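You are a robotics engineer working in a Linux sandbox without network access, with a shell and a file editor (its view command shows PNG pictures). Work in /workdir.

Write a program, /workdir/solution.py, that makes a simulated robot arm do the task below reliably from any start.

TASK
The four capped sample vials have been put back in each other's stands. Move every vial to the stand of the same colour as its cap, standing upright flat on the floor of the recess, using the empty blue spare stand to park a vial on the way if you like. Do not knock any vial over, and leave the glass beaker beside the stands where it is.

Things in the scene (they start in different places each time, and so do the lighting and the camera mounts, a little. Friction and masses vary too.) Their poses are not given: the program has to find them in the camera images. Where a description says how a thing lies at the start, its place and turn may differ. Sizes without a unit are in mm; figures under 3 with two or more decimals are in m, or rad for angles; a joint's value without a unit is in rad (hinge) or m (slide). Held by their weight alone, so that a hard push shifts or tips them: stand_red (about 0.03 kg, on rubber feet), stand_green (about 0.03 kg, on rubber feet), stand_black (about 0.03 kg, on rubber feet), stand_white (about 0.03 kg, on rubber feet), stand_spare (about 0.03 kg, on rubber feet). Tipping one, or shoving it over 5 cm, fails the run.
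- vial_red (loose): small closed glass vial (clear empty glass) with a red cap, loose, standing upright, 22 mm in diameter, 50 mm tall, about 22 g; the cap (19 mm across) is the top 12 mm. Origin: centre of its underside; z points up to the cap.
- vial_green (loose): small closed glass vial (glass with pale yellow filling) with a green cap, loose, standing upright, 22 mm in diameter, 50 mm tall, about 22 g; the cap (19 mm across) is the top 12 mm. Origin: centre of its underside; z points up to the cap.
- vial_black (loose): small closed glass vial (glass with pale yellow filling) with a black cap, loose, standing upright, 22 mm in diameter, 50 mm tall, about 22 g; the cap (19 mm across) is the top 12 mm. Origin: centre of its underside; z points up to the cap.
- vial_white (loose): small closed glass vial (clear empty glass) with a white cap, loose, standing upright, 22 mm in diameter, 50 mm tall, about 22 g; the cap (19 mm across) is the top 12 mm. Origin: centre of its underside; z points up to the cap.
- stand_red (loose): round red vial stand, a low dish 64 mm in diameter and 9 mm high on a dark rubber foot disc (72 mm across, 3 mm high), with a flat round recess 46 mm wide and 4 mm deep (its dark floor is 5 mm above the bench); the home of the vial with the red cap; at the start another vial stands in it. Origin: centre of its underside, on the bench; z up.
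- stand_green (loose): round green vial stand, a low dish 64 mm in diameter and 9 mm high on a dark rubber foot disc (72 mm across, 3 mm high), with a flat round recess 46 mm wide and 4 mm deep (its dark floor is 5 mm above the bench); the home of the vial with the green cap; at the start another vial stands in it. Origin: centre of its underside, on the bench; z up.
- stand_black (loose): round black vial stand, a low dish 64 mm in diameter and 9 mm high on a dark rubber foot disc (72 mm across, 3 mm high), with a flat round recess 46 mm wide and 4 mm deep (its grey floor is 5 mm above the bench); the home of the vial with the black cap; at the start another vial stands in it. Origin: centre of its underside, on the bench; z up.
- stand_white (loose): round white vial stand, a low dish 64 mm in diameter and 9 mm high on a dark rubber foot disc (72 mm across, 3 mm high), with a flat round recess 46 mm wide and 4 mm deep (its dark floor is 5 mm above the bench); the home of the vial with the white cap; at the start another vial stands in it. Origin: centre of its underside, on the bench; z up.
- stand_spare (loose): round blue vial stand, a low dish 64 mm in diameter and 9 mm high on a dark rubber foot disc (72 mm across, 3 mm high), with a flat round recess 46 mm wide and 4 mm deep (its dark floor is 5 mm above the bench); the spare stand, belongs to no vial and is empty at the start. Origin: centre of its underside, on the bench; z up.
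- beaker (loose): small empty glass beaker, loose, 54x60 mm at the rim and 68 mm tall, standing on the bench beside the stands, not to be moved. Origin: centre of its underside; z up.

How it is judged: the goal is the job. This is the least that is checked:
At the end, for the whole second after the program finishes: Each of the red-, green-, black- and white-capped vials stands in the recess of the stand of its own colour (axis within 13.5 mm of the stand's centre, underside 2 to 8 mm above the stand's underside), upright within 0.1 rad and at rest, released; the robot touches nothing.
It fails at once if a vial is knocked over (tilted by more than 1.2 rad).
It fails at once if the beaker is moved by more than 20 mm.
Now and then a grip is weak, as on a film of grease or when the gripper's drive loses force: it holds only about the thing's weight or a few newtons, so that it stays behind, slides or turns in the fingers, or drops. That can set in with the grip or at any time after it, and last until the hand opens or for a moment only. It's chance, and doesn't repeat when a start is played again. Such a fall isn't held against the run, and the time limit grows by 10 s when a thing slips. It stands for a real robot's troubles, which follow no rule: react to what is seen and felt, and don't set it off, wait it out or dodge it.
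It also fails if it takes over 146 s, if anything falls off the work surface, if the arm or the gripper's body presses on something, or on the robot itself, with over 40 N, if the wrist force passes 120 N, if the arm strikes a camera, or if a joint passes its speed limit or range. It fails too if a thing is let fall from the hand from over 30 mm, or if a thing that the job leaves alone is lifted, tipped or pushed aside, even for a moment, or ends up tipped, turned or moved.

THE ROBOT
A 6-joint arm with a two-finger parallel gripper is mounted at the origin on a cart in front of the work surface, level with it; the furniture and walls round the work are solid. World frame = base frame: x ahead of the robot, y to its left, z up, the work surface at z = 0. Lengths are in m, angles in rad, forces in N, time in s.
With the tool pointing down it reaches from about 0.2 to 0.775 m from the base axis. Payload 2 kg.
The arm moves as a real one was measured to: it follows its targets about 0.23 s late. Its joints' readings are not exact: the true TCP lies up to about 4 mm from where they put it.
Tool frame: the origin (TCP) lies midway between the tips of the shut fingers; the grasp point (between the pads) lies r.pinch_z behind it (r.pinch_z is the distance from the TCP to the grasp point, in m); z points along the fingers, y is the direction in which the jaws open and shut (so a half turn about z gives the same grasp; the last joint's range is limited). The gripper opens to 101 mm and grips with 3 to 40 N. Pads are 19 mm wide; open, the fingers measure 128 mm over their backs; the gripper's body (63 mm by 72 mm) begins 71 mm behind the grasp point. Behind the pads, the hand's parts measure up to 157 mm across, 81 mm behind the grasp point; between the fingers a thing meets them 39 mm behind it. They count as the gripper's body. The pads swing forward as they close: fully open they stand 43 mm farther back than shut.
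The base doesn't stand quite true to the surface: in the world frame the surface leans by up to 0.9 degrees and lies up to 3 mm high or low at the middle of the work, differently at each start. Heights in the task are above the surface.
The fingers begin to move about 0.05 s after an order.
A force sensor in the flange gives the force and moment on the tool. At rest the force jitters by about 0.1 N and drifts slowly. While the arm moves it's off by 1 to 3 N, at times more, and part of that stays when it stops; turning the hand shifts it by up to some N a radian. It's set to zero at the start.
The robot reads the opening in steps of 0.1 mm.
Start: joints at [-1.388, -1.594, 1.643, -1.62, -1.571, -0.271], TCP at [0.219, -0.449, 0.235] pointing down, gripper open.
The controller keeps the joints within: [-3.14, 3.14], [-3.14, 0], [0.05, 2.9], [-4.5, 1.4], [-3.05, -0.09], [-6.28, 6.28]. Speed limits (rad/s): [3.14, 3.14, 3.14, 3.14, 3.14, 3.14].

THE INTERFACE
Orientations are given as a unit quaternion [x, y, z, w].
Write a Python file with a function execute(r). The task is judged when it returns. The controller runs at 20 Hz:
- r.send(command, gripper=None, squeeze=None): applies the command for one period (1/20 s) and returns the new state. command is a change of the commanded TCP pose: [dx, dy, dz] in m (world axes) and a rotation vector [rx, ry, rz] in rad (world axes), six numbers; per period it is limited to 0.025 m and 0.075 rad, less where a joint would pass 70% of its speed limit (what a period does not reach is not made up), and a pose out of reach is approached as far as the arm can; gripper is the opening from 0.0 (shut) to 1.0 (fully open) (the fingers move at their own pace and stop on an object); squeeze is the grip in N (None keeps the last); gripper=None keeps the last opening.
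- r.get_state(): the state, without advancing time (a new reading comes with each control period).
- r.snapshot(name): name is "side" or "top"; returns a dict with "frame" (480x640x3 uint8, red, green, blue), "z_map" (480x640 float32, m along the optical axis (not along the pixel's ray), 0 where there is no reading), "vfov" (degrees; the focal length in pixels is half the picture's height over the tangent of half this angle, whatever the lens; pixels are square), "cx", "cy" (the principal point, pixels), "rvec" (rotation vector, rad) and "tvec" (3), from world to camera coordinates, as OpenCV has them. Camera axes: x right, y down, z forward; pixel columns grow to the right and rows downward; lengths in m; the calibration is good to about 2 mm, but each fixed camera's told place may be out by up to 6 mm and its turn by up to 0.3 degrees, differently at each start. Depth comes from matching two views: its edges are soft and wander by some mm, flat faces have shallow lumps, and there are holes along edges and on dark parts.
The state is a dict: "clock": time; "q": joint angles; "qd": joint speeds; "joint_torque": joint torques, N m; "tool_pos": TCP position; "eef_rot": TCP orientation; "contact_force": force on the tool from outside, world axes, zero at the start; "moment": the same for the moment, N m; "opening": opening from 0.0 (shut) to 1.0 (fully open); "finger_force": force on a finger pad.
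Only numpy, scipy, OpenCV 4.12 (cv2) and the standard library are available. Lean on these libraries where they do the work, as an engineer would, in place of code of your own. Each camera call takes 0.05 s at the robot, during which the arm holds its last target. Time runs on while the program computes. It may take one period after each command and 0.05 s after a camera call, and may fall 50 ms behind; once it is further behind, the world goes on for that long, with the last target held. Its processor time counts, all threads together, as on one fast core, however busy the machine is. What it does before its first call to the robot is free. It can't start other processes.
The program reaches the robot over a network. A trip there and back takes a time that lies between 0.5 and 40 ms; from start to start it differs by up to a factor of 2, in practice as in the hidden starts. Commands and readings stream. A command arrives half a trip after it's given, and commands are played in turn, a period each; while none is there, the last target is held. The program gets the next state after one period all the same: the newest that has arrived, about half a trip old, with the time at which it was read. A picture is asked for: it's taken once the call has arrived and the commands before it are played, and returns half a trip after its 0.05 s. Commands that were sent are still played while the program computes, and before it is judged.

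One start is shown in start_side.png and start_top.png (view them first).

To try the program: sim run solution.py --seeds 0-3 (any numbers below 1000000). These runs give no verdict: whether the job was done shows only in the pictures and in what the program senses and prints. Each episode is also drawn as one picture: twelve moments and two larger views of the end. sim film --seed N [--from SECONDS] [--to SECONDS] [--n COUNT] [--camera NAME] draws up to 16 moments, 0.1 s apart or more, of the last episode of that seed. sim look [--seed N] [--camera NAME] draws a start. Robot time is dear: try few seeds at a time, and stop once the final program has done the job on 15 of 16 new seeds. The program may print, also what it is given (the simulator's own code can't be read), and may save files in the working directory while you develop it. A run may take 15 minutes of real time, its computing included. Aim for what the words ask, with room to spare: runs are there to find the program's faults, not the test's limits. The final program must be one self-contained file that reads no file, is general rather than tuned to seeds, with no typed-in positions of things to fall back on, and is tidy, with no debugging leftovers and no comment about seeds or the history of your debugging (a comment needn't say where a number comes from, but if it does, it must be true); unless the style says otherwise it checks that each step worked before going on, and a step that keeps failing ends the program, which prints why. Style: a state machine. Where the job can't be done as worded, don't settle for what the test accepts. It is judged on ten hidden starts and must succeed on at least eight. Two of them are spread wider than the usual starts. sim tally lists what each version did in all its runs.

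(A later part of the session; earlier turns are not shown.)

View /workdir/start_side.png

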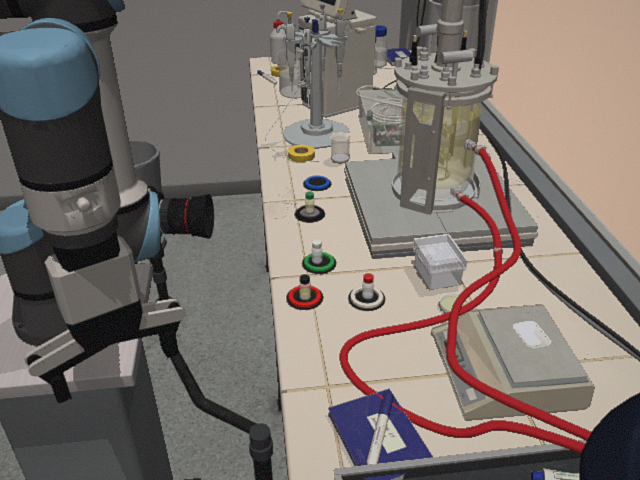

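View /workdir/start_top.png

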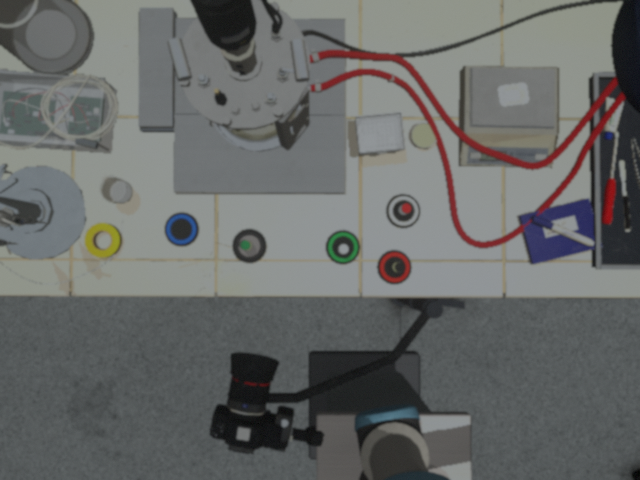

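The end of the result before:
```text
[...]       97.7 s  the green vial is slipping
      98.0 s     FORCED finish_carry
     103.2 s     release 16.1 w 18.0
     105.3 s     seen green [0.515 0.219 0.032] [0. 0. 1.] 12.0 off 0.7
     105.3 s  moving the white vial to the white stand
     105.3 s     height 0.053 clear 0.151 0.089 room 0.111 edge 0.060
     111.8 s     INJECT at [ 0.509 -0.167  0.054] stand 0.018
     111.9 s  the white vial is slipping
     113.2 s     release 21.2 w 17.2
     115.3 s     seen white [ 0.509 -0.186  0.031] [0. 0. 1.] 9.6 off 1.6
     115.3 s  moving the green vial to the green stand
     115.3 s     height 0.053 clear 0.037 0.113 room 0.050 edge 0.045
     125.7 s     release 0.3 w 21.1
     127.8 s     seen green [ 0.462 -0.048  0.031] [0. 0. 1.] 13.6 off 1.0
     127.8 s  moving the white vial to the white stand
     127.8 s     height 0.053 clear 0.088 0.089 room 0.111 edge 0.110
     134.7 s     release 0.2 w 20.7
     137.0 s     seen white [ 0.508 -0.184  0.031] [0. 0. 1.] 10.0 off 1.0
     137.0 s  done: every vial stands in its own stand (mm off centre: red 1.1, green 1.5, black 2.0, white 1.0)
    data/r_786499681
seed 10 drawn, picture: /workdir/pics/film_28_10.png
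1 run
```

```bash
cd /workdir; wc solution.py; awk 'length>120' solution.py; python3 -m pyflakes solution.py 2>&1 | head; sed -n 1,300p solution.py
```

```bash
cd /workdir; sed -n '/^class Scene/,/^# -* planning/p;/^class Job/,$p' solution.py
```

```text
 1138  6287 56814 solution.py
"""Move four capped vials to the stands of their own colours.

The stands are found by their dark feet and the vials by matching a coloured model to both
cameras.  The cameras are first tied to the arm by showing them the shut fingertips.  A state
machine (class Job) then repeats look, plan, pick, carry and set down until a look shows every
vial at home.  Lengths are in m, angles in rad, forces in N, times in s.
"""
import collections
import copy
import enum
from dataclasses import dataclass

import cv2
import numpy as np
from scipy import ndimage, optimize, sparse, spatial
from scipy.sparse import csgraph
from scipy.spatial.transform import Rotation

UP = np.array([0.0, 0.0, 1.0])

# Sizes of things.
VIAL_RADIUS, VIAL_HEIGHT, CAP_RADIUS = 0.011, 0.050, 0.0095
GLASS_SEEN = (0.003, 0.040)  # between which heights of a vial the pictures show glass
FOOT_RADIUS, FOOT_HEIGHT, RIM_RADIUS, RIM_HEIGHT = 0.036, 0.003, 0.032, 0.009
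RECESS_RADIUS, FLOOR_HEIGHT = 0.023, 0.005
STROKE, PAD_WIDTH, FINGER_THICKNESS = 0.101, 0.019, 0.0135

# Colours (red, green, blue) as shares of the bench's colour in the same picture.
DARK, GREY = (0.16, 0.16, 0.17), (0.68, 0.69, 0.74)
RIM_COLOURS = {"red": (0.90, 0.16, 0.14), "green": (0.18, 0.72, 0.34), "black": (0.17, 0.17, 0.18),
               "white": (0.98, 1.00, 1.00), "spare": (0.20, 0.46, 0.88)}
FLOOR_COLOURS = {name: GREY if name == "black" else DARK for name in RIM_COLOURS}
CAP_COLOURS = {"red": (0.92, 0.17, 0.19), "green": (0.22, 0.68, 0.43), "black": (0.17, 0.17, 0.18),
               "white": (1.10, 1.11, 1.11)}
CLEAR, YELLOW = (1.0, 1.025, 1.07), (1.0, 1.0, 0.80)
BODY_TINTS = {"red": CLEAR, "green": YELLOW, "black": YELLOW, "white": CLEAR}
GAMMA = 2.2
LINEAR = np.float32(np.linspace(0, 1, 256) ** GAMMA)  # light for each pixel value

# Handling.
PERIOD = 0.05
GRIP_HEIGHT = 0.026    # TCP above the underside of a held vial
CARRY_HEIGHT = 0.027   # underside of a carried vial above the bench
HOVER_HEIGHT = 0.105   # TCP above the bench when the hand travels over the vials
LOOK_HEIGHT = 0.16     # TCP above the bench when the hand stands back for the cameras
OPEN_WIDTH, EMPTY_WIDTH, SQUEEZE = 0.044, 0.015, 10.0
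TRAVEL_SPEED, CARRY_SPEED, NEAR_SPEED, TOUCH_SPEED, TURN_SPEED = 0.35, 0.12, 0.08, 0.008, 1.2
TOUCH_FORCE, BLOCK_FORCE, BUMP_FORCE = 3.5, 6.0, 30.0
SHOW_LEAN = 0.55       # lean of the hand that lets the top camera see the fingertips
HOME_TOLERANCE = 0.008
MIN_MATCH = 2.0        # least score at which a vial counts as seen
MAX_TRIES = 5


class Failure(Exception):
    """The job cannot go on; the message says why."""


# ---------------------------------------------------------------- geometry

def unit(vectors):
    return vectors / np.linalg.norm(vectors, axis=-1, keepdims=True)


def grid(centre, reach, step):
    """The points of a square grid round a 2-D centre."""
    ticks = np.arange(-reach, reach + step / 2, step)
    return np.stack(np.meshgrid(ticks, ticks), -1).reshape(-1, 2) + centre


def all_pixels(shape):
    """The (column, row) of every pixel of a picture."""
    return np.float32(np.dstack(np.indices(shape[:2])[::-1]))


def circle(centre, radius, axis=UP, count=32):
    angles = np.linspace(0, 2 * np.pi, count, endpoint=False)
    first = unit(np.cross(axis, (0, 1, 0) if abs(axis[2]) > 0.5 else UP))
    return centre + radius * (np.outer(np.cos(angles), first)
                              + np.outer(np.sin(angles), np.cross(axis, first)))


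def cylinder(base, radius, start, end, axis=UP):
    """Points on the two rims of a cylinder."""
    return np.vstack([circle(base + axis * along, radius, axis) for along in (start, end)])


class Plane:
    """The bench: z = height + slope . xy."""

    def __init__(self, height=0.0, slope=(0.0, 0.0)):
        self.height, self.slope = height, np.asarray(slope)

    def at(self, xy, above=0.0):
        xy = np.asarray(xy)[..., :2]
        return np.concatenate([xy, (self.height + xy @ self.slope + above)[..., None]], -1)


class Camera:
    def __init__(self, shot):
        self.focal = shot["frame"].shape[0] / 2 / np.tan(np.radians(shot["vfov"]) / 2)
        self.principal = np.array([shot["cx"], shot["cy"]])
        self.rotation = Rotation.from_rotvec(np.ravel(shot["rvec"])).as_matrix()
        self.place = -self.rotation.T @ np.ravel(shot["tvec"])

    def nudged(self, shift, turn):
        other = copy.copy(self)
        other.place = self.place + shift
        other.rotation = Rotation.from_rotvec(turn).as_matrix() @ self.rotation
        return other

    def project(self, points):
        local = (points - self.place) @ self.rotation.T
        return local[..., :2] / local[..., 2:] * self.focal + self.principal

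    def rays(self, pixels):
        flat = (pixels - self.principal) / self.focal
        return np.concatenate([flat, np.ones_like(flat[..., :1])], -1) @ self.rotation

    def on_plane(self, pixels, plane, above=0.0):
        """The xy places that the pixels see at a height above the bench."""
        rays = self.rays(pixels)
        drop = plane.at(self.place, above)[2] - self.place[2]
        return self.place[:2] + rays[..., :2] * (drop / (rays[..., 2] - rays[..., :2] @ plane.slope))[..., None]

    def cloud(self, depth):
        return self.place + self.rays(all_pixels(depth.shape)) * depth[..., None]


# ---------------------------------------------------------------- picture tools

def sample(image, pixels, interpolation=cv2.INTER_LINEAR):
    """Image values at an array of sub-pixel places, shaped (n, 2) or (m, n, 2)."""
    places = np.float32(pixels if pixels.ndim == 3 else pixels[None])
    values = cv2.remap(image, places, None, interpolation, borderMode=cv2.BORDER_REPLICATE)
    return values if pixels.ndim == 3 else values[0]


def silhouette(shape, pixels):
    """How much of each pixel the convex hull of the given places covers."""
    fine = 4
    mask = np.zeros((shape[0] * fine, shape[1] * fine), np.float32)
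    hull = cv2.convexHull(np.float32((pixels + 0.5) * fine - 0.5))
    cv2.fillConvexPoly(mask, np.int32(np.round(hull)), 1.0)
    return cv2.resize(mask, shape[1::-1], interpolation=cv2.INTER_AREA)


def develop(frame, bench_pixels, glare=0.0):
    """A frame without its glare, scaled so that the bench has the colour (1, 1, 1)."""
    light = np.maximum(LINEAR[frame] - glare, 1e-4)
    return (light / np.median(light[bench_pixels][::7], 0)) ** np.float32(1 / GAMMA)


def glare_near(light, pixel, radius):
    """The stray light round a stand: by how much its darkest parts are lighter than dark rubber."""
    patch = cv2.getRectSubPix(light, (2 * int(1.5 * radius) + 1,) * 2, tuple(map(float, pixel))).reshape(-1, 3)
    order = np.argsort(patch.sum(1))
    dark, bench = np.median(patch[order[:len(order) // 16]], 0), np.median(patch[order[len(order) // 2:]], 0)
    return np.maximum(dark - DARK[0] ** GAMMA * bench, 0)


def glare_field(camera, frame, centres):
    """The stray light over a whole frame, interpolated between the stands."""
    pixels, light = camera.project(centres), LINEAR[frame]
    radii = FOOT_RADIUS * camera.focal / np.linalg.norm(centres - camera.place, axis=1)
    known = np.array([glare_near(light, pixel, radius) for pixel, radius in zip(pixels, radii)])
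    coarse = all_pixels(np.array(frame.shape) // 8) * 8 + 3.5
    weights = (((coarse[:, :, None] - pixels) ** 2).sum(-1) + 25 ** 2) ** -2.0
    return cv2.resize(np.float32(weights @ known / weights.sum(-1, keepdims=True)), frame.shape[1::-1])


def fill_holes(values, holes):
    """The values with each hole replaced by the nearest reading."""
    return values[tuple(ndimage.distance_transform_edt(holes, return_distances=False, return_indices=True))]


def outline(pixels, count=64):
    """Evenly spaced points on the convex hull of the given places, and their outward normals."""
    corners = pixels[spatial.ConvexHull(pixels).vertices]
    sides = np.roll(corners, -1, 0) - corners
    ends = np.cumsum(np.linalg.norm(sides, axis=1))
    along = (np.arange(count) + 0.5) / count * ends[-1]
    side = np.searchsorted(ends, along)
    tangents = unit(sides[side])
    points = corners[side] + sides[side] - tangents * (ends[side] - along)[:, None]
    return points, tangents[:, ::-1] * (1, -1)


def edge_contrast(brightness, points, normals, full):
    """How clearly the picture goes from dark to light across each point: 1 from the contrast `full` up."""
    outside = sample(brightness, points + 2.0 * normals)
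    inside = sample(brightness, points - 1.0 * normals)
    return np.clip((outside - inside) / (outside + inside + 1e-3) / full, 0, 1)


def fit_outline(image, points, normals, reach):
    """The pixel shift that lays an outline on the edge of a dark shape, or None if none fits."""
    brightness = image.max(2)
    shifts = grid((0, 0), reach, 1.0)
    shift = shifts[np.argmax(edge_contrast(brightness, points + shifts[:, None], normals, 0.6).mean(1))]
    steps = np.arange(-2.0, 2.6, 0.25)
    for _ in range(2):
        light = sample(brightness, (points + shift)[:, None] + normals[:, None] * steps[:, None]) ** GAMMA
        low, high = light.min(1), light[:, -1]
        middle = (low + high) / 2
        clear = low < 0.55 * high
        if clear.mean() < 0.5:
            return None
        light, middle, rows = light[clear], middle[clear], np.arange(clear.sum())
        last = len(steps) - 1 - np.argmax(light[:, ::-1] < middle[:, None], 1)
        before, after = light[rows, last], light[rows, last + 1]
        offsets = steps[last] + 0.25 * (middle - before) / (after - before)
        # The third unknown lets blur grow or shrink the shape.
        fit = optimize.least_squares(
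            lambda x: np.r_[normals[clear] @ x[:2] + x[2] - offsets, x[2]],
            np.zeros(3), loss="cauchy", f_scale=0.3)
        shift = shift + fit.x[:2]
    return shift if np.sum(np.abs(fit.fun) < 0.6) > 0.55 * len(points) else None


# ---------------------------------------------------------------- finding the bench and stands

def fit_bench(cloud):
    """The plane of the bench in a depth cloud, and the mask of the pixels that lie on it."""
    points = cloud[::4, ::4].reshape(-1, 3)
    points = points[np.abs(points[:, 2]) < 0.03]
    if len(points) < 500:
        raise Failure("the bench is not in view")
    terms = np.c_[np.ones(len(points)), points[:, :2]]
    fit = np.array([np.median(points[:, 2]), 0, 0])
    for band in (0.015, 0.010, 0.006, 0.005):
        near = np.abs(terms @ fit - points[:, 2]) < band
        fit = np.linalg.lstsq(terms[near], points[near, 2], rcond=None)[0]
    plane = Plane(fit[0], fit[1:])
    return plane, np.abs(cloud[..., 2] - plane.at(cloud)[..., 2]) < 0.006


def find_stands(camera, image, on_bench):
    """Rough places of the five stands, from dark round edges and the colours inside them."""
    brightness = image.max(2)
    rows, columns = np.nonzero(ndimage.uniform_filter(np.float32(on_bench), 45) > 0.3)
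    radius = FOOT_RADIUS * camera.focal / camera.place[2]
    normals = circle(np.zeros(3), 1.0, count=24)[:, :2]
    roundness = np.zeros(brightness.shape, np.float32)
    pixels = all_pixels(brightness.shape)
    for normal in np.float32(normals):
        roundness += edge_contrast(brightness, pixels + np.float32(radius) * normal, normal, 0.25) / len(normals)
    peaks = (roundness == cv2.dilate(roundness, np.ones((25, 25)))) & (roundness > 0.3)
    found = np.c_[columns, rows][peaks[rows, columns]]
    found = [p for i, p in enumerate(found) if all(np.linalg.norm(p - found[:i], axis=1) > radius)]
    if len(found) < len(RIM_COLOURS):
        raise Failure(f"only {len(found)} stands are in view")
    places = [camera.on_plane(pixel, Plane(), FOOT_HEIGHT) for pixel in found]
    costs, light = [], image ** np.float32(GAMMA)
    for pixel, xy in zip(found, places):
        glare = glare_near(light, pixel, radius)
        floor, rim, bench = (
            np.maximum(sample(light, camera.project(circle(np.r_[xy, FLOOR_HEIGHT], ring))) - glare, 1e-3)
            for ring in (RECESS_RADIUS - 0.006, (RIM_RADIUS + RECESS_RADIUS) / 2, FOOT_RADIUS + 0.008))
        floor, rim = ((ring / np.median(bench, 0)) ** (1 / GAMMA) for ring in (floor, rim))
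        costs.append([np.median(np.linalg.norm(rim - RIM_COLOURS[name], axis=1))
                      + np.percentile(np.linalg.norm(floor - FLOOR_COLOURS[name], axis=1), 30)
                      - roundness[pixel[1], pixel[0]] for name in RIM_COLOURS])
    names = list(RIM_COLOURS)
    return {names[j]: places[i] for i, j in zip(*optimize.linear_sum_assignment(costs))}


def stand_pixel(camera, image, centre, reach, guess=(0, 0)):
    """Where the centre of a stand's underside is seen, or None if too much of it is hidden."""
    points, normals = outline(camera.project(cylinder(centre, FOOT_RADIUS, 0, FOOT_HEIGHT)))
    if unit(camera.place - centre)[2] < 0.85:  # From aslant the rim hides the far edge of the foot.
        near = normals[:, 1] > -0.3
        points, normals = points[near], normals[near]
    shift = fit_outline(image, points + guess, normals, reach)
    return None if shift is None else camera.project(centre) + guess + shift


def stand_pixels(camera, image, stands):
    """Where the stands are seen by a camera whose pose is not yet corrected, for those it sees clearly."""
    centres = {name: Plane().at(xy) for name, xy in stands.items()}
    rough = [(stand_pixel(camera, image, centre, 16), camera.project(centre)) for centre in centres.values()]
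    shifts = [seen - expected for seen, expected in rough if seen is not None]
    if len(shifts) < 2:
        raise Failure("the stands are not seen clearly")
    pixels = {name: stand_pixel(camera, image, centre, 4, np.median(shifts, 0)) for name, centre in centres.items()}
    return {name: pixel for name, pixel in pixels.items() if pixel is not None}


def fingertip_pixel(camera, image, tcp, rotation):
    """Where the TCP is seen when the fingers are shut, or None."""
    box = np.array([(x * PAD_WIDTH / 2, y * FINGER_THICKNESS, z)
                    for x in (-1, 1) for y in (-1, 1) for z in (0, -0.014)])
    points, normals = outline(camera.project(tcp + rotation.apply(box)))
    back = unit(camera.project(tcp + rotation.apply((0, 0, -0.02))) - camera.project(tcp))
    free = normals @ back < 0.4
    shift = fit_outline(image, points[free], normals[free], 11)
    return None if shift is None else camera.project(tcp) + shift


def adjust(cameras, stands, stand_sights, tip_sights):
```

```text
class Scene:
    """What the cameras know: their own poses, the bench, the stands and the vials."""

    def __init__(self, robot):
        self.robot = robot
        self.plane, self.told, self.vials, self.tip_sights = Plane(), {}, {}, []
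        depth = {"top": self.depth("top", 4), "side": self.depth("side", 1)}
        self.bench_pixels = {name: fit_bench(camera.cloud(depth[name]))[1] for name, camera in self.told.items()}
        self.cameras, self.first_depth, frames = dict(self.told), depth["top"], self.frames()
        on_bench = self.bench_pixels["top"]
        self.stands = find_stands(self.told["top"], develop(frames["top"], on_bench), on_bench)
        self.glare = {name: glare_field(camera, frames[name], self.plane.at(list(self.stands.values())))
                      for name, camera in self.told.items()}
        self.first = self.pictures(frames)
        self.stand_sights = [(name, stand, pixel) for name, camera in self.told.items()
                             for stand, pixel in stand_pixels(camera, self.first[name], self.stands).items()]
        self.terrain = self.scenery = self.still_heights = self.over_bench = self.images = self.drawings = None

    def depth(self, name, count):
        """The mean of some depth maps, NaN where none has a reading."""
        shots = [self.robot.snapshot(name) for _ in range(count)]
        self.told.setdefault(name, Camera(shots[0]))
        maps = np.array([shot["z_map"] for shot in shots])
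        readings = (maps > 0).sum(0)
        return np.where(readings > 0, maps.sum(0) / np.maximum(readings, 1), np.nan)

    def frames(self):
        return {name: self.robot.snapshot(name)["frame"] for name in self.told}

    def pictures(self, frames=None):
        """A developed picture from each camera."""
        return {name: develop(frame, self.bench_pixels[name], self.glare[name])
                for name, frame in (frames or self.frames()).items()}

    def height_image(self, depth):
        """The height above the bench of what each pixel of the top camera sees."""
        cloud = self.cameras["top"].cloud(depth)
        heights = cloud[..., 2] - fit_bench(cloud)[0].at(cloud)[..., 2]
        return np.float32(fill_holes(heights, np.isnan(heights)))

    def showing_spot(self, end, used):
        """A TCP place near one end of the row of stands where both cameras see plain bench behind it."""
        stands = np.array(list(self.stands.values()))
        wanted = np.array([stands[:, 0].mean(), np.percentile(stands[:, 1], 50 + 35 * end)])
        spots = self.plane.at(grid(wanted, 0.15, 0.01), HOVER_HEIGHT)
        spots = spots[(np.abs(spots[:, 0] - wanted[0]) < 0.045) & (spots[:, 1] < stands[:, 1].max() + 0.05)
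                      & (spots[:, 1] > stands[:, 1].min() - 0.05)]
        merit = -np.linalg.norm(spots[:, :2] - wanted, axis=1)
        for name, camera in self.cameras.items():
            plain = cv2.medianBlur(self.first[name].min(2), 3) > 0.5
            room = cv2.distanceTransform(np.uint8(plain), cv2.DIST_L2, 3)
            merit += 0.03 * np.minimum(sample(room, camera.project(spots)), 18)
        for spot in used:
            merit -= np.linalg.norm(spots - spot, axis=1) < 0.04
        return spots[np.argmax(merit)]

    def sight_fingertips(self, tcp, rotation):
        """Note where both cameras see the shut fingertips; False if one of them does not."""
        sights = [(name, tcp, fingertip_pixel(self.cameras[name], image, tcp, rotation))
                  for name, image in self.pictures().items()]
        if any(pixel is None for _, _, pixel in sights):
            return False
        self.tip_sights += sights
        return True

    def calibrate(self):
        """Move the scene into the arm's frame; False if the sights contradict each other."""
        *fitted, misfit = adjust(self.told, self.stands, self.stand_sights, self.tip_sights)
        if misfit > 1.5:
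            self.tip_sights = []
            return False
        self.cameras, self.plane, self.stands = fitted
        self.terrain = Terrain(self.cameras["top"].cloud(self.first_depth), self.stands)
        self.scenery = {name: scenery_mask(camera, self.first[name].shape, self.plane, self.stands)
                        for name, camera in self.cameras.items()}
        self.still_heights = np.where(self.scenery["top"] > 0, self.height_image(self.first_depth), FLOOR_HEIGHT)
        places = self.cameras["top"].on_plane(all_pixels(self.first_depth.shape), self.plane)
        self.over_bench = self.terrain.bench[self.terrain.cell(places)]
        return True

    def look(self):
        """Take fresh pictures and follow any stand that has shifted."""
        self.images, top = self.pictures(), self.cameras["top"]
        for stand, xy in self.stands.items():
            pixel = stand_pixel(top, self.images["top"], self.plane.at(xy), 8)
            if pixel is not None and np.linalg.norm(top.on_plane(pixel, self.plane) - xy) > 0.002:
                self.stands[stand] = top.on_plane(pixel, self.plane)
                print(f"the {stand} stand has shifted")
        self.drawings = {name: draw_stands(camera, self.images[name].shape, self.plane, self.stands)
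                         for name, camera in self.cameras.items()}

    def from_stands(self, places):
        """The distance from each place to the centre of the nearest stand."""
        return spatial.distance.cdist(np.atleast_2d(places)[:, :2], list(self.stands.values())).min(1)

    def resting_centres(self, places, axis):
        """Where the centres of vials resting at the given places would be."""
        distance = self.from_stands(places)
        if axis[2] > 0.5:
            lift = np.select([distance < RECESS_RADIUS - 0.008, distance < RIM_RADIUS + 0.006],
                             [FLOOR_HEIGHT, RIM_HEIGHT - 0.002])
            return self.plane.at(places, lift + VIAL_HEIGHT / 2)
        return self.plane.at(places, np.interp(distance, (0.02, 0.045), (RIM_HEIGHT - 0.002, 0)) + VIAL_RADIUS)

    def match(self, colour, xy, reach, axes=(UP,), relief=None):
        """The pose, within reach of a place and along one of the axes, that fits a vial best."""
        near = self.plane.at(xy, VIAL_HEIGHT / 2)
        matchers = [ColourMatcher(camera, near, colour, self.images[name], self.drawings[name],
                                  self.first[name], self.scenery[name]) for name, camera in self.cameras.items()]
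        if relief is not None:
            matchers.append(ReliefMatcher(self.cameras["top"], near, relief))
        fits = []
        for axis in axes:
            centres = self.resting_centres(grid(xy[:2], reach, 0.0005 if axis[2] > 0.5 else 0.001), axis)
            scores = sum(matcher.scores(centres, axis) for matcher in matchers)
            fits.append(Vial(centres[np.argmax(scores)], axis, scores.max()))
        return max(fits, key=lambda vial: vial.score)

    def identify_vials(self):
        """Find which stand holds which vial."""
        colours = list(CAP_COLOURS)
        fits = [[self.match(colour, xy, 0.013) for xy in self.stands.values()] for colour in colours]
        pairs = optimize.linear_sum_assignment([[vial.score for vial in row] for row in fits], maximize=True)
        self.vials = {colours[i]: fits[i][j] for i, j in zip(*pairs)}

    def search(self, colour):
        """Find a vial, upright or lying, where it was expected or at a new bump on the bench."""
        top, heights = self.cameras["top"], self.height_image(self.depth("top", 4))
        relief = np.clip(heights - self.still_heights, -0.005, VIAL_HEIGHT)
        bumps = heights - np.maximum(ndimage.maximum_filter(self.still_heights, 7), 0)
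        bumps[~self.over_bench | (ndimage.maximum_filter(heights, 15) > HOVER_HEIGHT)] = 0
        for other in self.others(colour):
            for part in other.parts():
                pixels = top.project(part)
                for margin in grid((0, 0), 3, 6):
                    paint(bumps[..., None], pixels + margin, 0)
        bumps = cv2.GaussianBlur(bumps, None, 3.0)
        places = [self.vials[colour].centre[:2]]
        for _ in range(2):
            row, column = np.unravel_index(np.argmax(bumps), bumps.shape)
            xy = top.on_plane(np.array([column, row]), self.plane, heights[row, column])
            if bumps[row, column] > 0.007 and np.linalg.norm(xy - places[0]) > 0.01:
                places.append(xy)
            cv2.circle(bumps, (int(column), int(row)), 20, 0, -1)
        axes = [UP, *circle(np.zeros(3), 1.0, count=36)]
        expected, *elsewhere = (self.match(colour, xy, 0.022, axes, relief) for xy in places)
        best = max(elsewhere, key=lambda vial: vial.score, default=expected)
        near = np.linalg.norm(best.centre - expected.centre) < VIAL_HEIGHT
        return best if best.score > expected.score + (0 if near or expected.score < MIN_MATCH else 2) else expected

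    def others(self, colour):
        return [vial for name, vial in self.vials.items() if name != colour]

    def offset(self, colour, stand):
        return np.linalg.norm(self.vials[colour].centre[:2] - self.stands[stand])

    def is_free(self, stand, colour):
        return all(self.offset(other, stand) > FOOT_RADIUS for other in self.vials if other != colour)


# ---------------------------------------------------------------- planning transfers
class Job:
    """The state machine: each state is the method of its name, which returns the next state."""

    def __init__(self, robot):
        self.robot, self.arm = robot, Arm(robot)
        self.mid_yaw = self.arm.pose[3]
        self.scene = self.transfer = self.held_width = None
        self.showing_spots, self.setbacks = [], collections.Counter()
        self.unseated = set()  # vials that slipped: even in its own stand, one may be leaning on the rim

    def run(self):
        state = State.SURVEY
        while state is not State.DONE:
            state = getattr(self, state.name.lower())()

    def say(self, text):
        print(f"{self.arm.state['clock']:6.1f} s  {text}")

    def count(self, event):
        """Report an event, and give up when it keeps coming back."""
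        self.setbacks[event] += 1
        if self.setbacks[event] > MAX_TRIES:
            raise Failure(f"{MAX_TRIES} tries were not enough: {event}")
        self.say(event)

    def setback(self, reason, then):
        self.count(reason)
        return then

    def above(self, pose, height, lean=None):
        """The pose moved straight up or down to a height above the bench."""
        return hand_pose(self.scene.plane.at(pose, height), pose[3], pose[4] if lean is None else lean)

    def grip_failing(self):
        """Whether the vial has left the fingers, has slid to its narrower cap, or is barely squeezed."""
        arm = self.arm
        if self.transfer.fallen:
            return arm.width < EMPTY_WIDTH
        return arm.width < self.held_width - 0.0012 or arm.state["finger_force"] < 0.3 * SQUEEZE

    def lower(self, rest, doubt, speed):
        """Lower the held vial until it is felt to rest or, if it slides in the fingers, until it must.

        A touch that comes early may be a blip of the sensor, so it is felt for a second time.
        """
        arm, resting, margin = self.arm, self.arm.force[2], hand_pose(doubt * UP, 0)
        legs = [(rest + 1.5 * margin, speed), (rest - margin, TOUCH_SPEED)]
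        for attempt in (legs, legs[1:]):
            if arm.move(attempt, lambda: arm.force[2] - resting > TOUCH_FORCE or arm.width < EMPTY_WIDTH,
                        within=0.0005, ease=0.15):
                return
            arm.halt()
            if arm.tcp[2] < rest[2] + doubt or arm.width < EMPTY_WIDTH:
                return

    def survey(self):
        """Find the bench and the stands."""
        try:
            self.scene = Scene(self.robot)
        except Failure as failure:
            return self.setback(str(failure), State.SURVEY)
        self.arm.start_fingers(0)
        return State.CALIBRATE

    def calibrate(self):
        """Show the shut fingertips to both cameras, first at one end of the stands, then at the other."""
        arm, scene = self.arm, self.scene
        second = bool(scene.tip_sights)
        self.showing_spots.append(scene.showing_spot(1 if second else -1, self.showing_spots))
        arm.move([(hand_pose(self.showing_spots[-1], -np.pi / 2, SHOW_LEAN), TRAVEL_SPEED)], within=0.0003)
        if arm.width > 0.001 or not scene.sight_fingertips(arm.tcp, arm.rotation):
            return self.setback("the shut fingertips are not seen clearly", State.CALIBRATE)
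        if not second:
            return State.CALIBRATE
        if not scene.calibrate():
            return self.setback("the cameras and the arm disagree", State.CALIBRATE)
        arm.start_fingers(OPEN_WIDTH)
        return State.STAND_BACK

    def stand_back(self):
        """Rise, and leave the cameras' view of the bench."""
        arm = self.arm
        back = hand_pose((self.scene.terrain.front_edge(arm.pose) - 0.05, arm.pose[1], 0), arm.pose[3])
        arm.move([(self.above(arm.pose, HOVER_HEIGHT), NEAR_SPEED), (self.above(arm.pose, HOVER_HEIGHT, 0), NEAR_SPEED),
                  (self.above(back, LOOK_HEIGHT), TRAVEL_SPEED)], within=0.02)
        return State.LOOK

    def look(self):
        """Find every vial; the one last handled, and any that is not where it stood, by a full search."""
        scene = self.scene
        scene.look()
        if not scene.vials:
            scene.identify_vials()
        for colour, known in scene.vials.items():
            seen = scene.match(colour, known.centre, 0.006)
            handled = self.transfer is not None and self.transfer.colour == colour
            if handled or not known.upright or seen.score < MIN_MATCH:
                seen = scene.search(colour)
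            if seen.score < MIN_MATCH:
                return self.setback(f"the {colour} vial is not seen", State.LOOK)
            scene.vials[colour] = seen
            if not seen.upright and np.linalg.norm(seen.centre - known.centre) > 0.003:
                self.arm.wait(0.5)
                return self.setback(f"the {colour} vial lies on its side and may be rolling", State.LOOK)
        return State.PLAN

    def plan(self):
        """Choose the next transfer: stand a fallen vial up, take one home, or park one to make room."""
        scene = self.scene
        fallen = [colour for colour, vial in scene.vials.items() if not vial.upright]
        astray = [colour for colour in scene.vials
                  if scene.offset(colour, colour) > HOME_TOLERANCE or colour in self.unseated]
        ready = [colour for colour in astray if scene.is_free(colour, colour)]
        parkable = [colour for colour in astray if scene.is_free("spare", colour)]

        def detour(colour):
            onward = np.linalg.norm(scene.stands["spare"] - scene.stands[colour])
            return scene.offset(colour, "spare") + onward - scene.offset(colour, colour)

        if fallen:
            self.count(f"picking up the fallen {fallen[0]} vial")
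            self.transfer = Planner(scene, fallen[0], self.mid_yaw).righting()
        elif not astray:
            offsets = ", ".join(f"{colour} {1000 * scene.offset(colour, colour):.1f}" for colour in scene.vials)
            self.say(f"done: every vial stands in its own stand (mm off centre: {offsets})")
            return State.DONE
        elif ready or parkable:
            colour = ready[0] if ready else min(parkable, key=detour)
            stand = colour if ready else "spare"
            self.count(f"moving the {colour} vial to the {stand} stand")
            self.transfer = Planner(scene, colour, self.mid_yaw).to_stand(stand, self.arm.pose[3])
        else:
            raise Failure("no stand is free")
        return State.REACH

    def reach(self):
        """Bring the open fingers down round the vial."""
        arm, grip = self.arm, self.transfer.grip
        arm.move([(self.above(grip, HOVER_HEIGHT, 0), TRAVEL_SPEED), (self.above(grip, HOVER_HEIGHT), TRAVEL_SPEED)],
                 within=0.01)
        resting, legs = arm.force[2], [(grip, NEAR_SPEED)]
        if self.transfer.fallen:
            legs = [(grip + hand_pose(0.02 * UP, 0), NEAR_SPEED), (grip, 2 * TOUCH_SPEED)]
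        if not arm.move(legs, lambda: arm.force[2] - resting > BLOCK_FORCE, within=0.001):
            arm.halt()
            return self.setback(f"the fingers met something by the {self.transfer.colour} vial", State.STAND_BACK)
        return State.GRIP

    def grip(self):
        self.arm.fingers(0)
        self.held_width = self.arm.width
        if not EMPTY_WIDTH < self.held_width < 2 * VIAL_RADIUS + 0.003:
            return self.setback(f"the fingers missed the {self.transfer.colour} vial", State.RELEASE)
        return State.RESCUE if self.grip_failing() else State.LIFT

    def lift(self):
        arm, height = self.arm, self.transfer.height
        legs = [(self.above(arm.pose, height), NEAR_SPEED), (self.above(arm.pose, height, 0), NEAR_SPEED)]
        return State.CARRY if arm.move(legs, self.grip_failing, within=0.003) else State.RESCUE

    def carry(self):
        transfer = self.transfer
        yaws = np.linspace(transfer.grip[3], transfer.goal[3], len(transfer.way))
        legs = [(hand_pose(tcp, yaw), CARRY_SPEED)
                for tcp, yaw in zip(self.scene.plane.at(transfer.way, transfer.height), yaws)]
        legs.append((self.above(transfer.goal, transfer.height), CARRY_SPEED))
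        return State.SET_DOWN if self.arm.move(legs, self.grip_failing, within=0.003) else State.RESCUE

    def set_down(self):
        transfer = self.transfer
        self.lower(transfer.goal, transfer.doubt, NEAR_SPEED / 2)
        if self.arm.width < EMPTY_WIDTH:
            return State.RESCUE
        self.scene.vials[transfer.colour] = transfer.result
        self.unseated.discard(transfer.colour)
        return State.RELEASE

    def rescue(self):
        """The grip is failing: stop, and put the vial, if still held, on the nearest flat ground."""
        arm, scene, colour = self.arm, self.scene, self.transfer.colour
        self.count(f"the {colour} vial is slipping")
        self.unseated.add(colour)
        arm.wait(0.3)
        xy = arm.pose[:2]
        if arm.width > EMPTY_WIDTH:
            stand = min(scene.stands, key=lambda name: np.linalg.norm(scene.stands[name] - xy))
            away, clear = xy - scene.stands[stand], FOOT_RADIUS + VIAL_RADIUS + 0.003
            if RECESS_RADIUS - VIAL_RADIUS - 0.003 < np.linalg.norm(away) < clear:
                xy = scene.stands[stand] + (0 if scene.is_free(stand, colour) else clear * unit(away))
                raised = arm.pose + hand_pose(RIM_HEIGHT * UP, 0)
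                arm.move([(raised, NEAR_SPEED), (np.r_[xy, raised[2:]], NEAR_SPEED)], within=0.003)
            elif Obstacles(scene.terrain, scene.others(colour)).room[scene.terrain.cell(xy)] < 0.025:
                return self.finish_carry()
            base = Vial(scene.resting_centres(xy[None], UP)[0], UP).base
            self.lower(hand_pose(base + GRIP_HEIGHT * UP, arm.pose[3]), 0.002, 2 * TOUCH_SPEED)
        scene.vials[colour] = Vial(scene.plane.at(xy, VIAL_HEIGHT / 2), UP)
        return State.RELEASE

    def finish_carry(self):
        """With no flat ground below, take the slipping vial the rest of the way."""
        way, arm = self.transfer.way, self.arm
        rest = way[np.argmin(np.linalg.norm(way - arm.pose[:2], axis=1)):]
        arm.move([(hand_pose(tcp, self.transfer.goal[3]), CARRY_SPEED)
                  for tcp in self.scene.plane.at(rest, self.transfer.height + RIM_HEIGHT)], within=0.003)
        return State.SET_DOWN

    def release(self):
        self.arm.fingers(OPEN_WIDTH)
        if self.arm.width < OPEN_WIDTH - 0.005:
            return self.setback("the fingers do not open", State.RELEASE)
        return State.STAND_BACK


def execute(r):
    try:
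        Job(r).run()
    except Failure as failure:
        print(f"stopped: {failure}")
```

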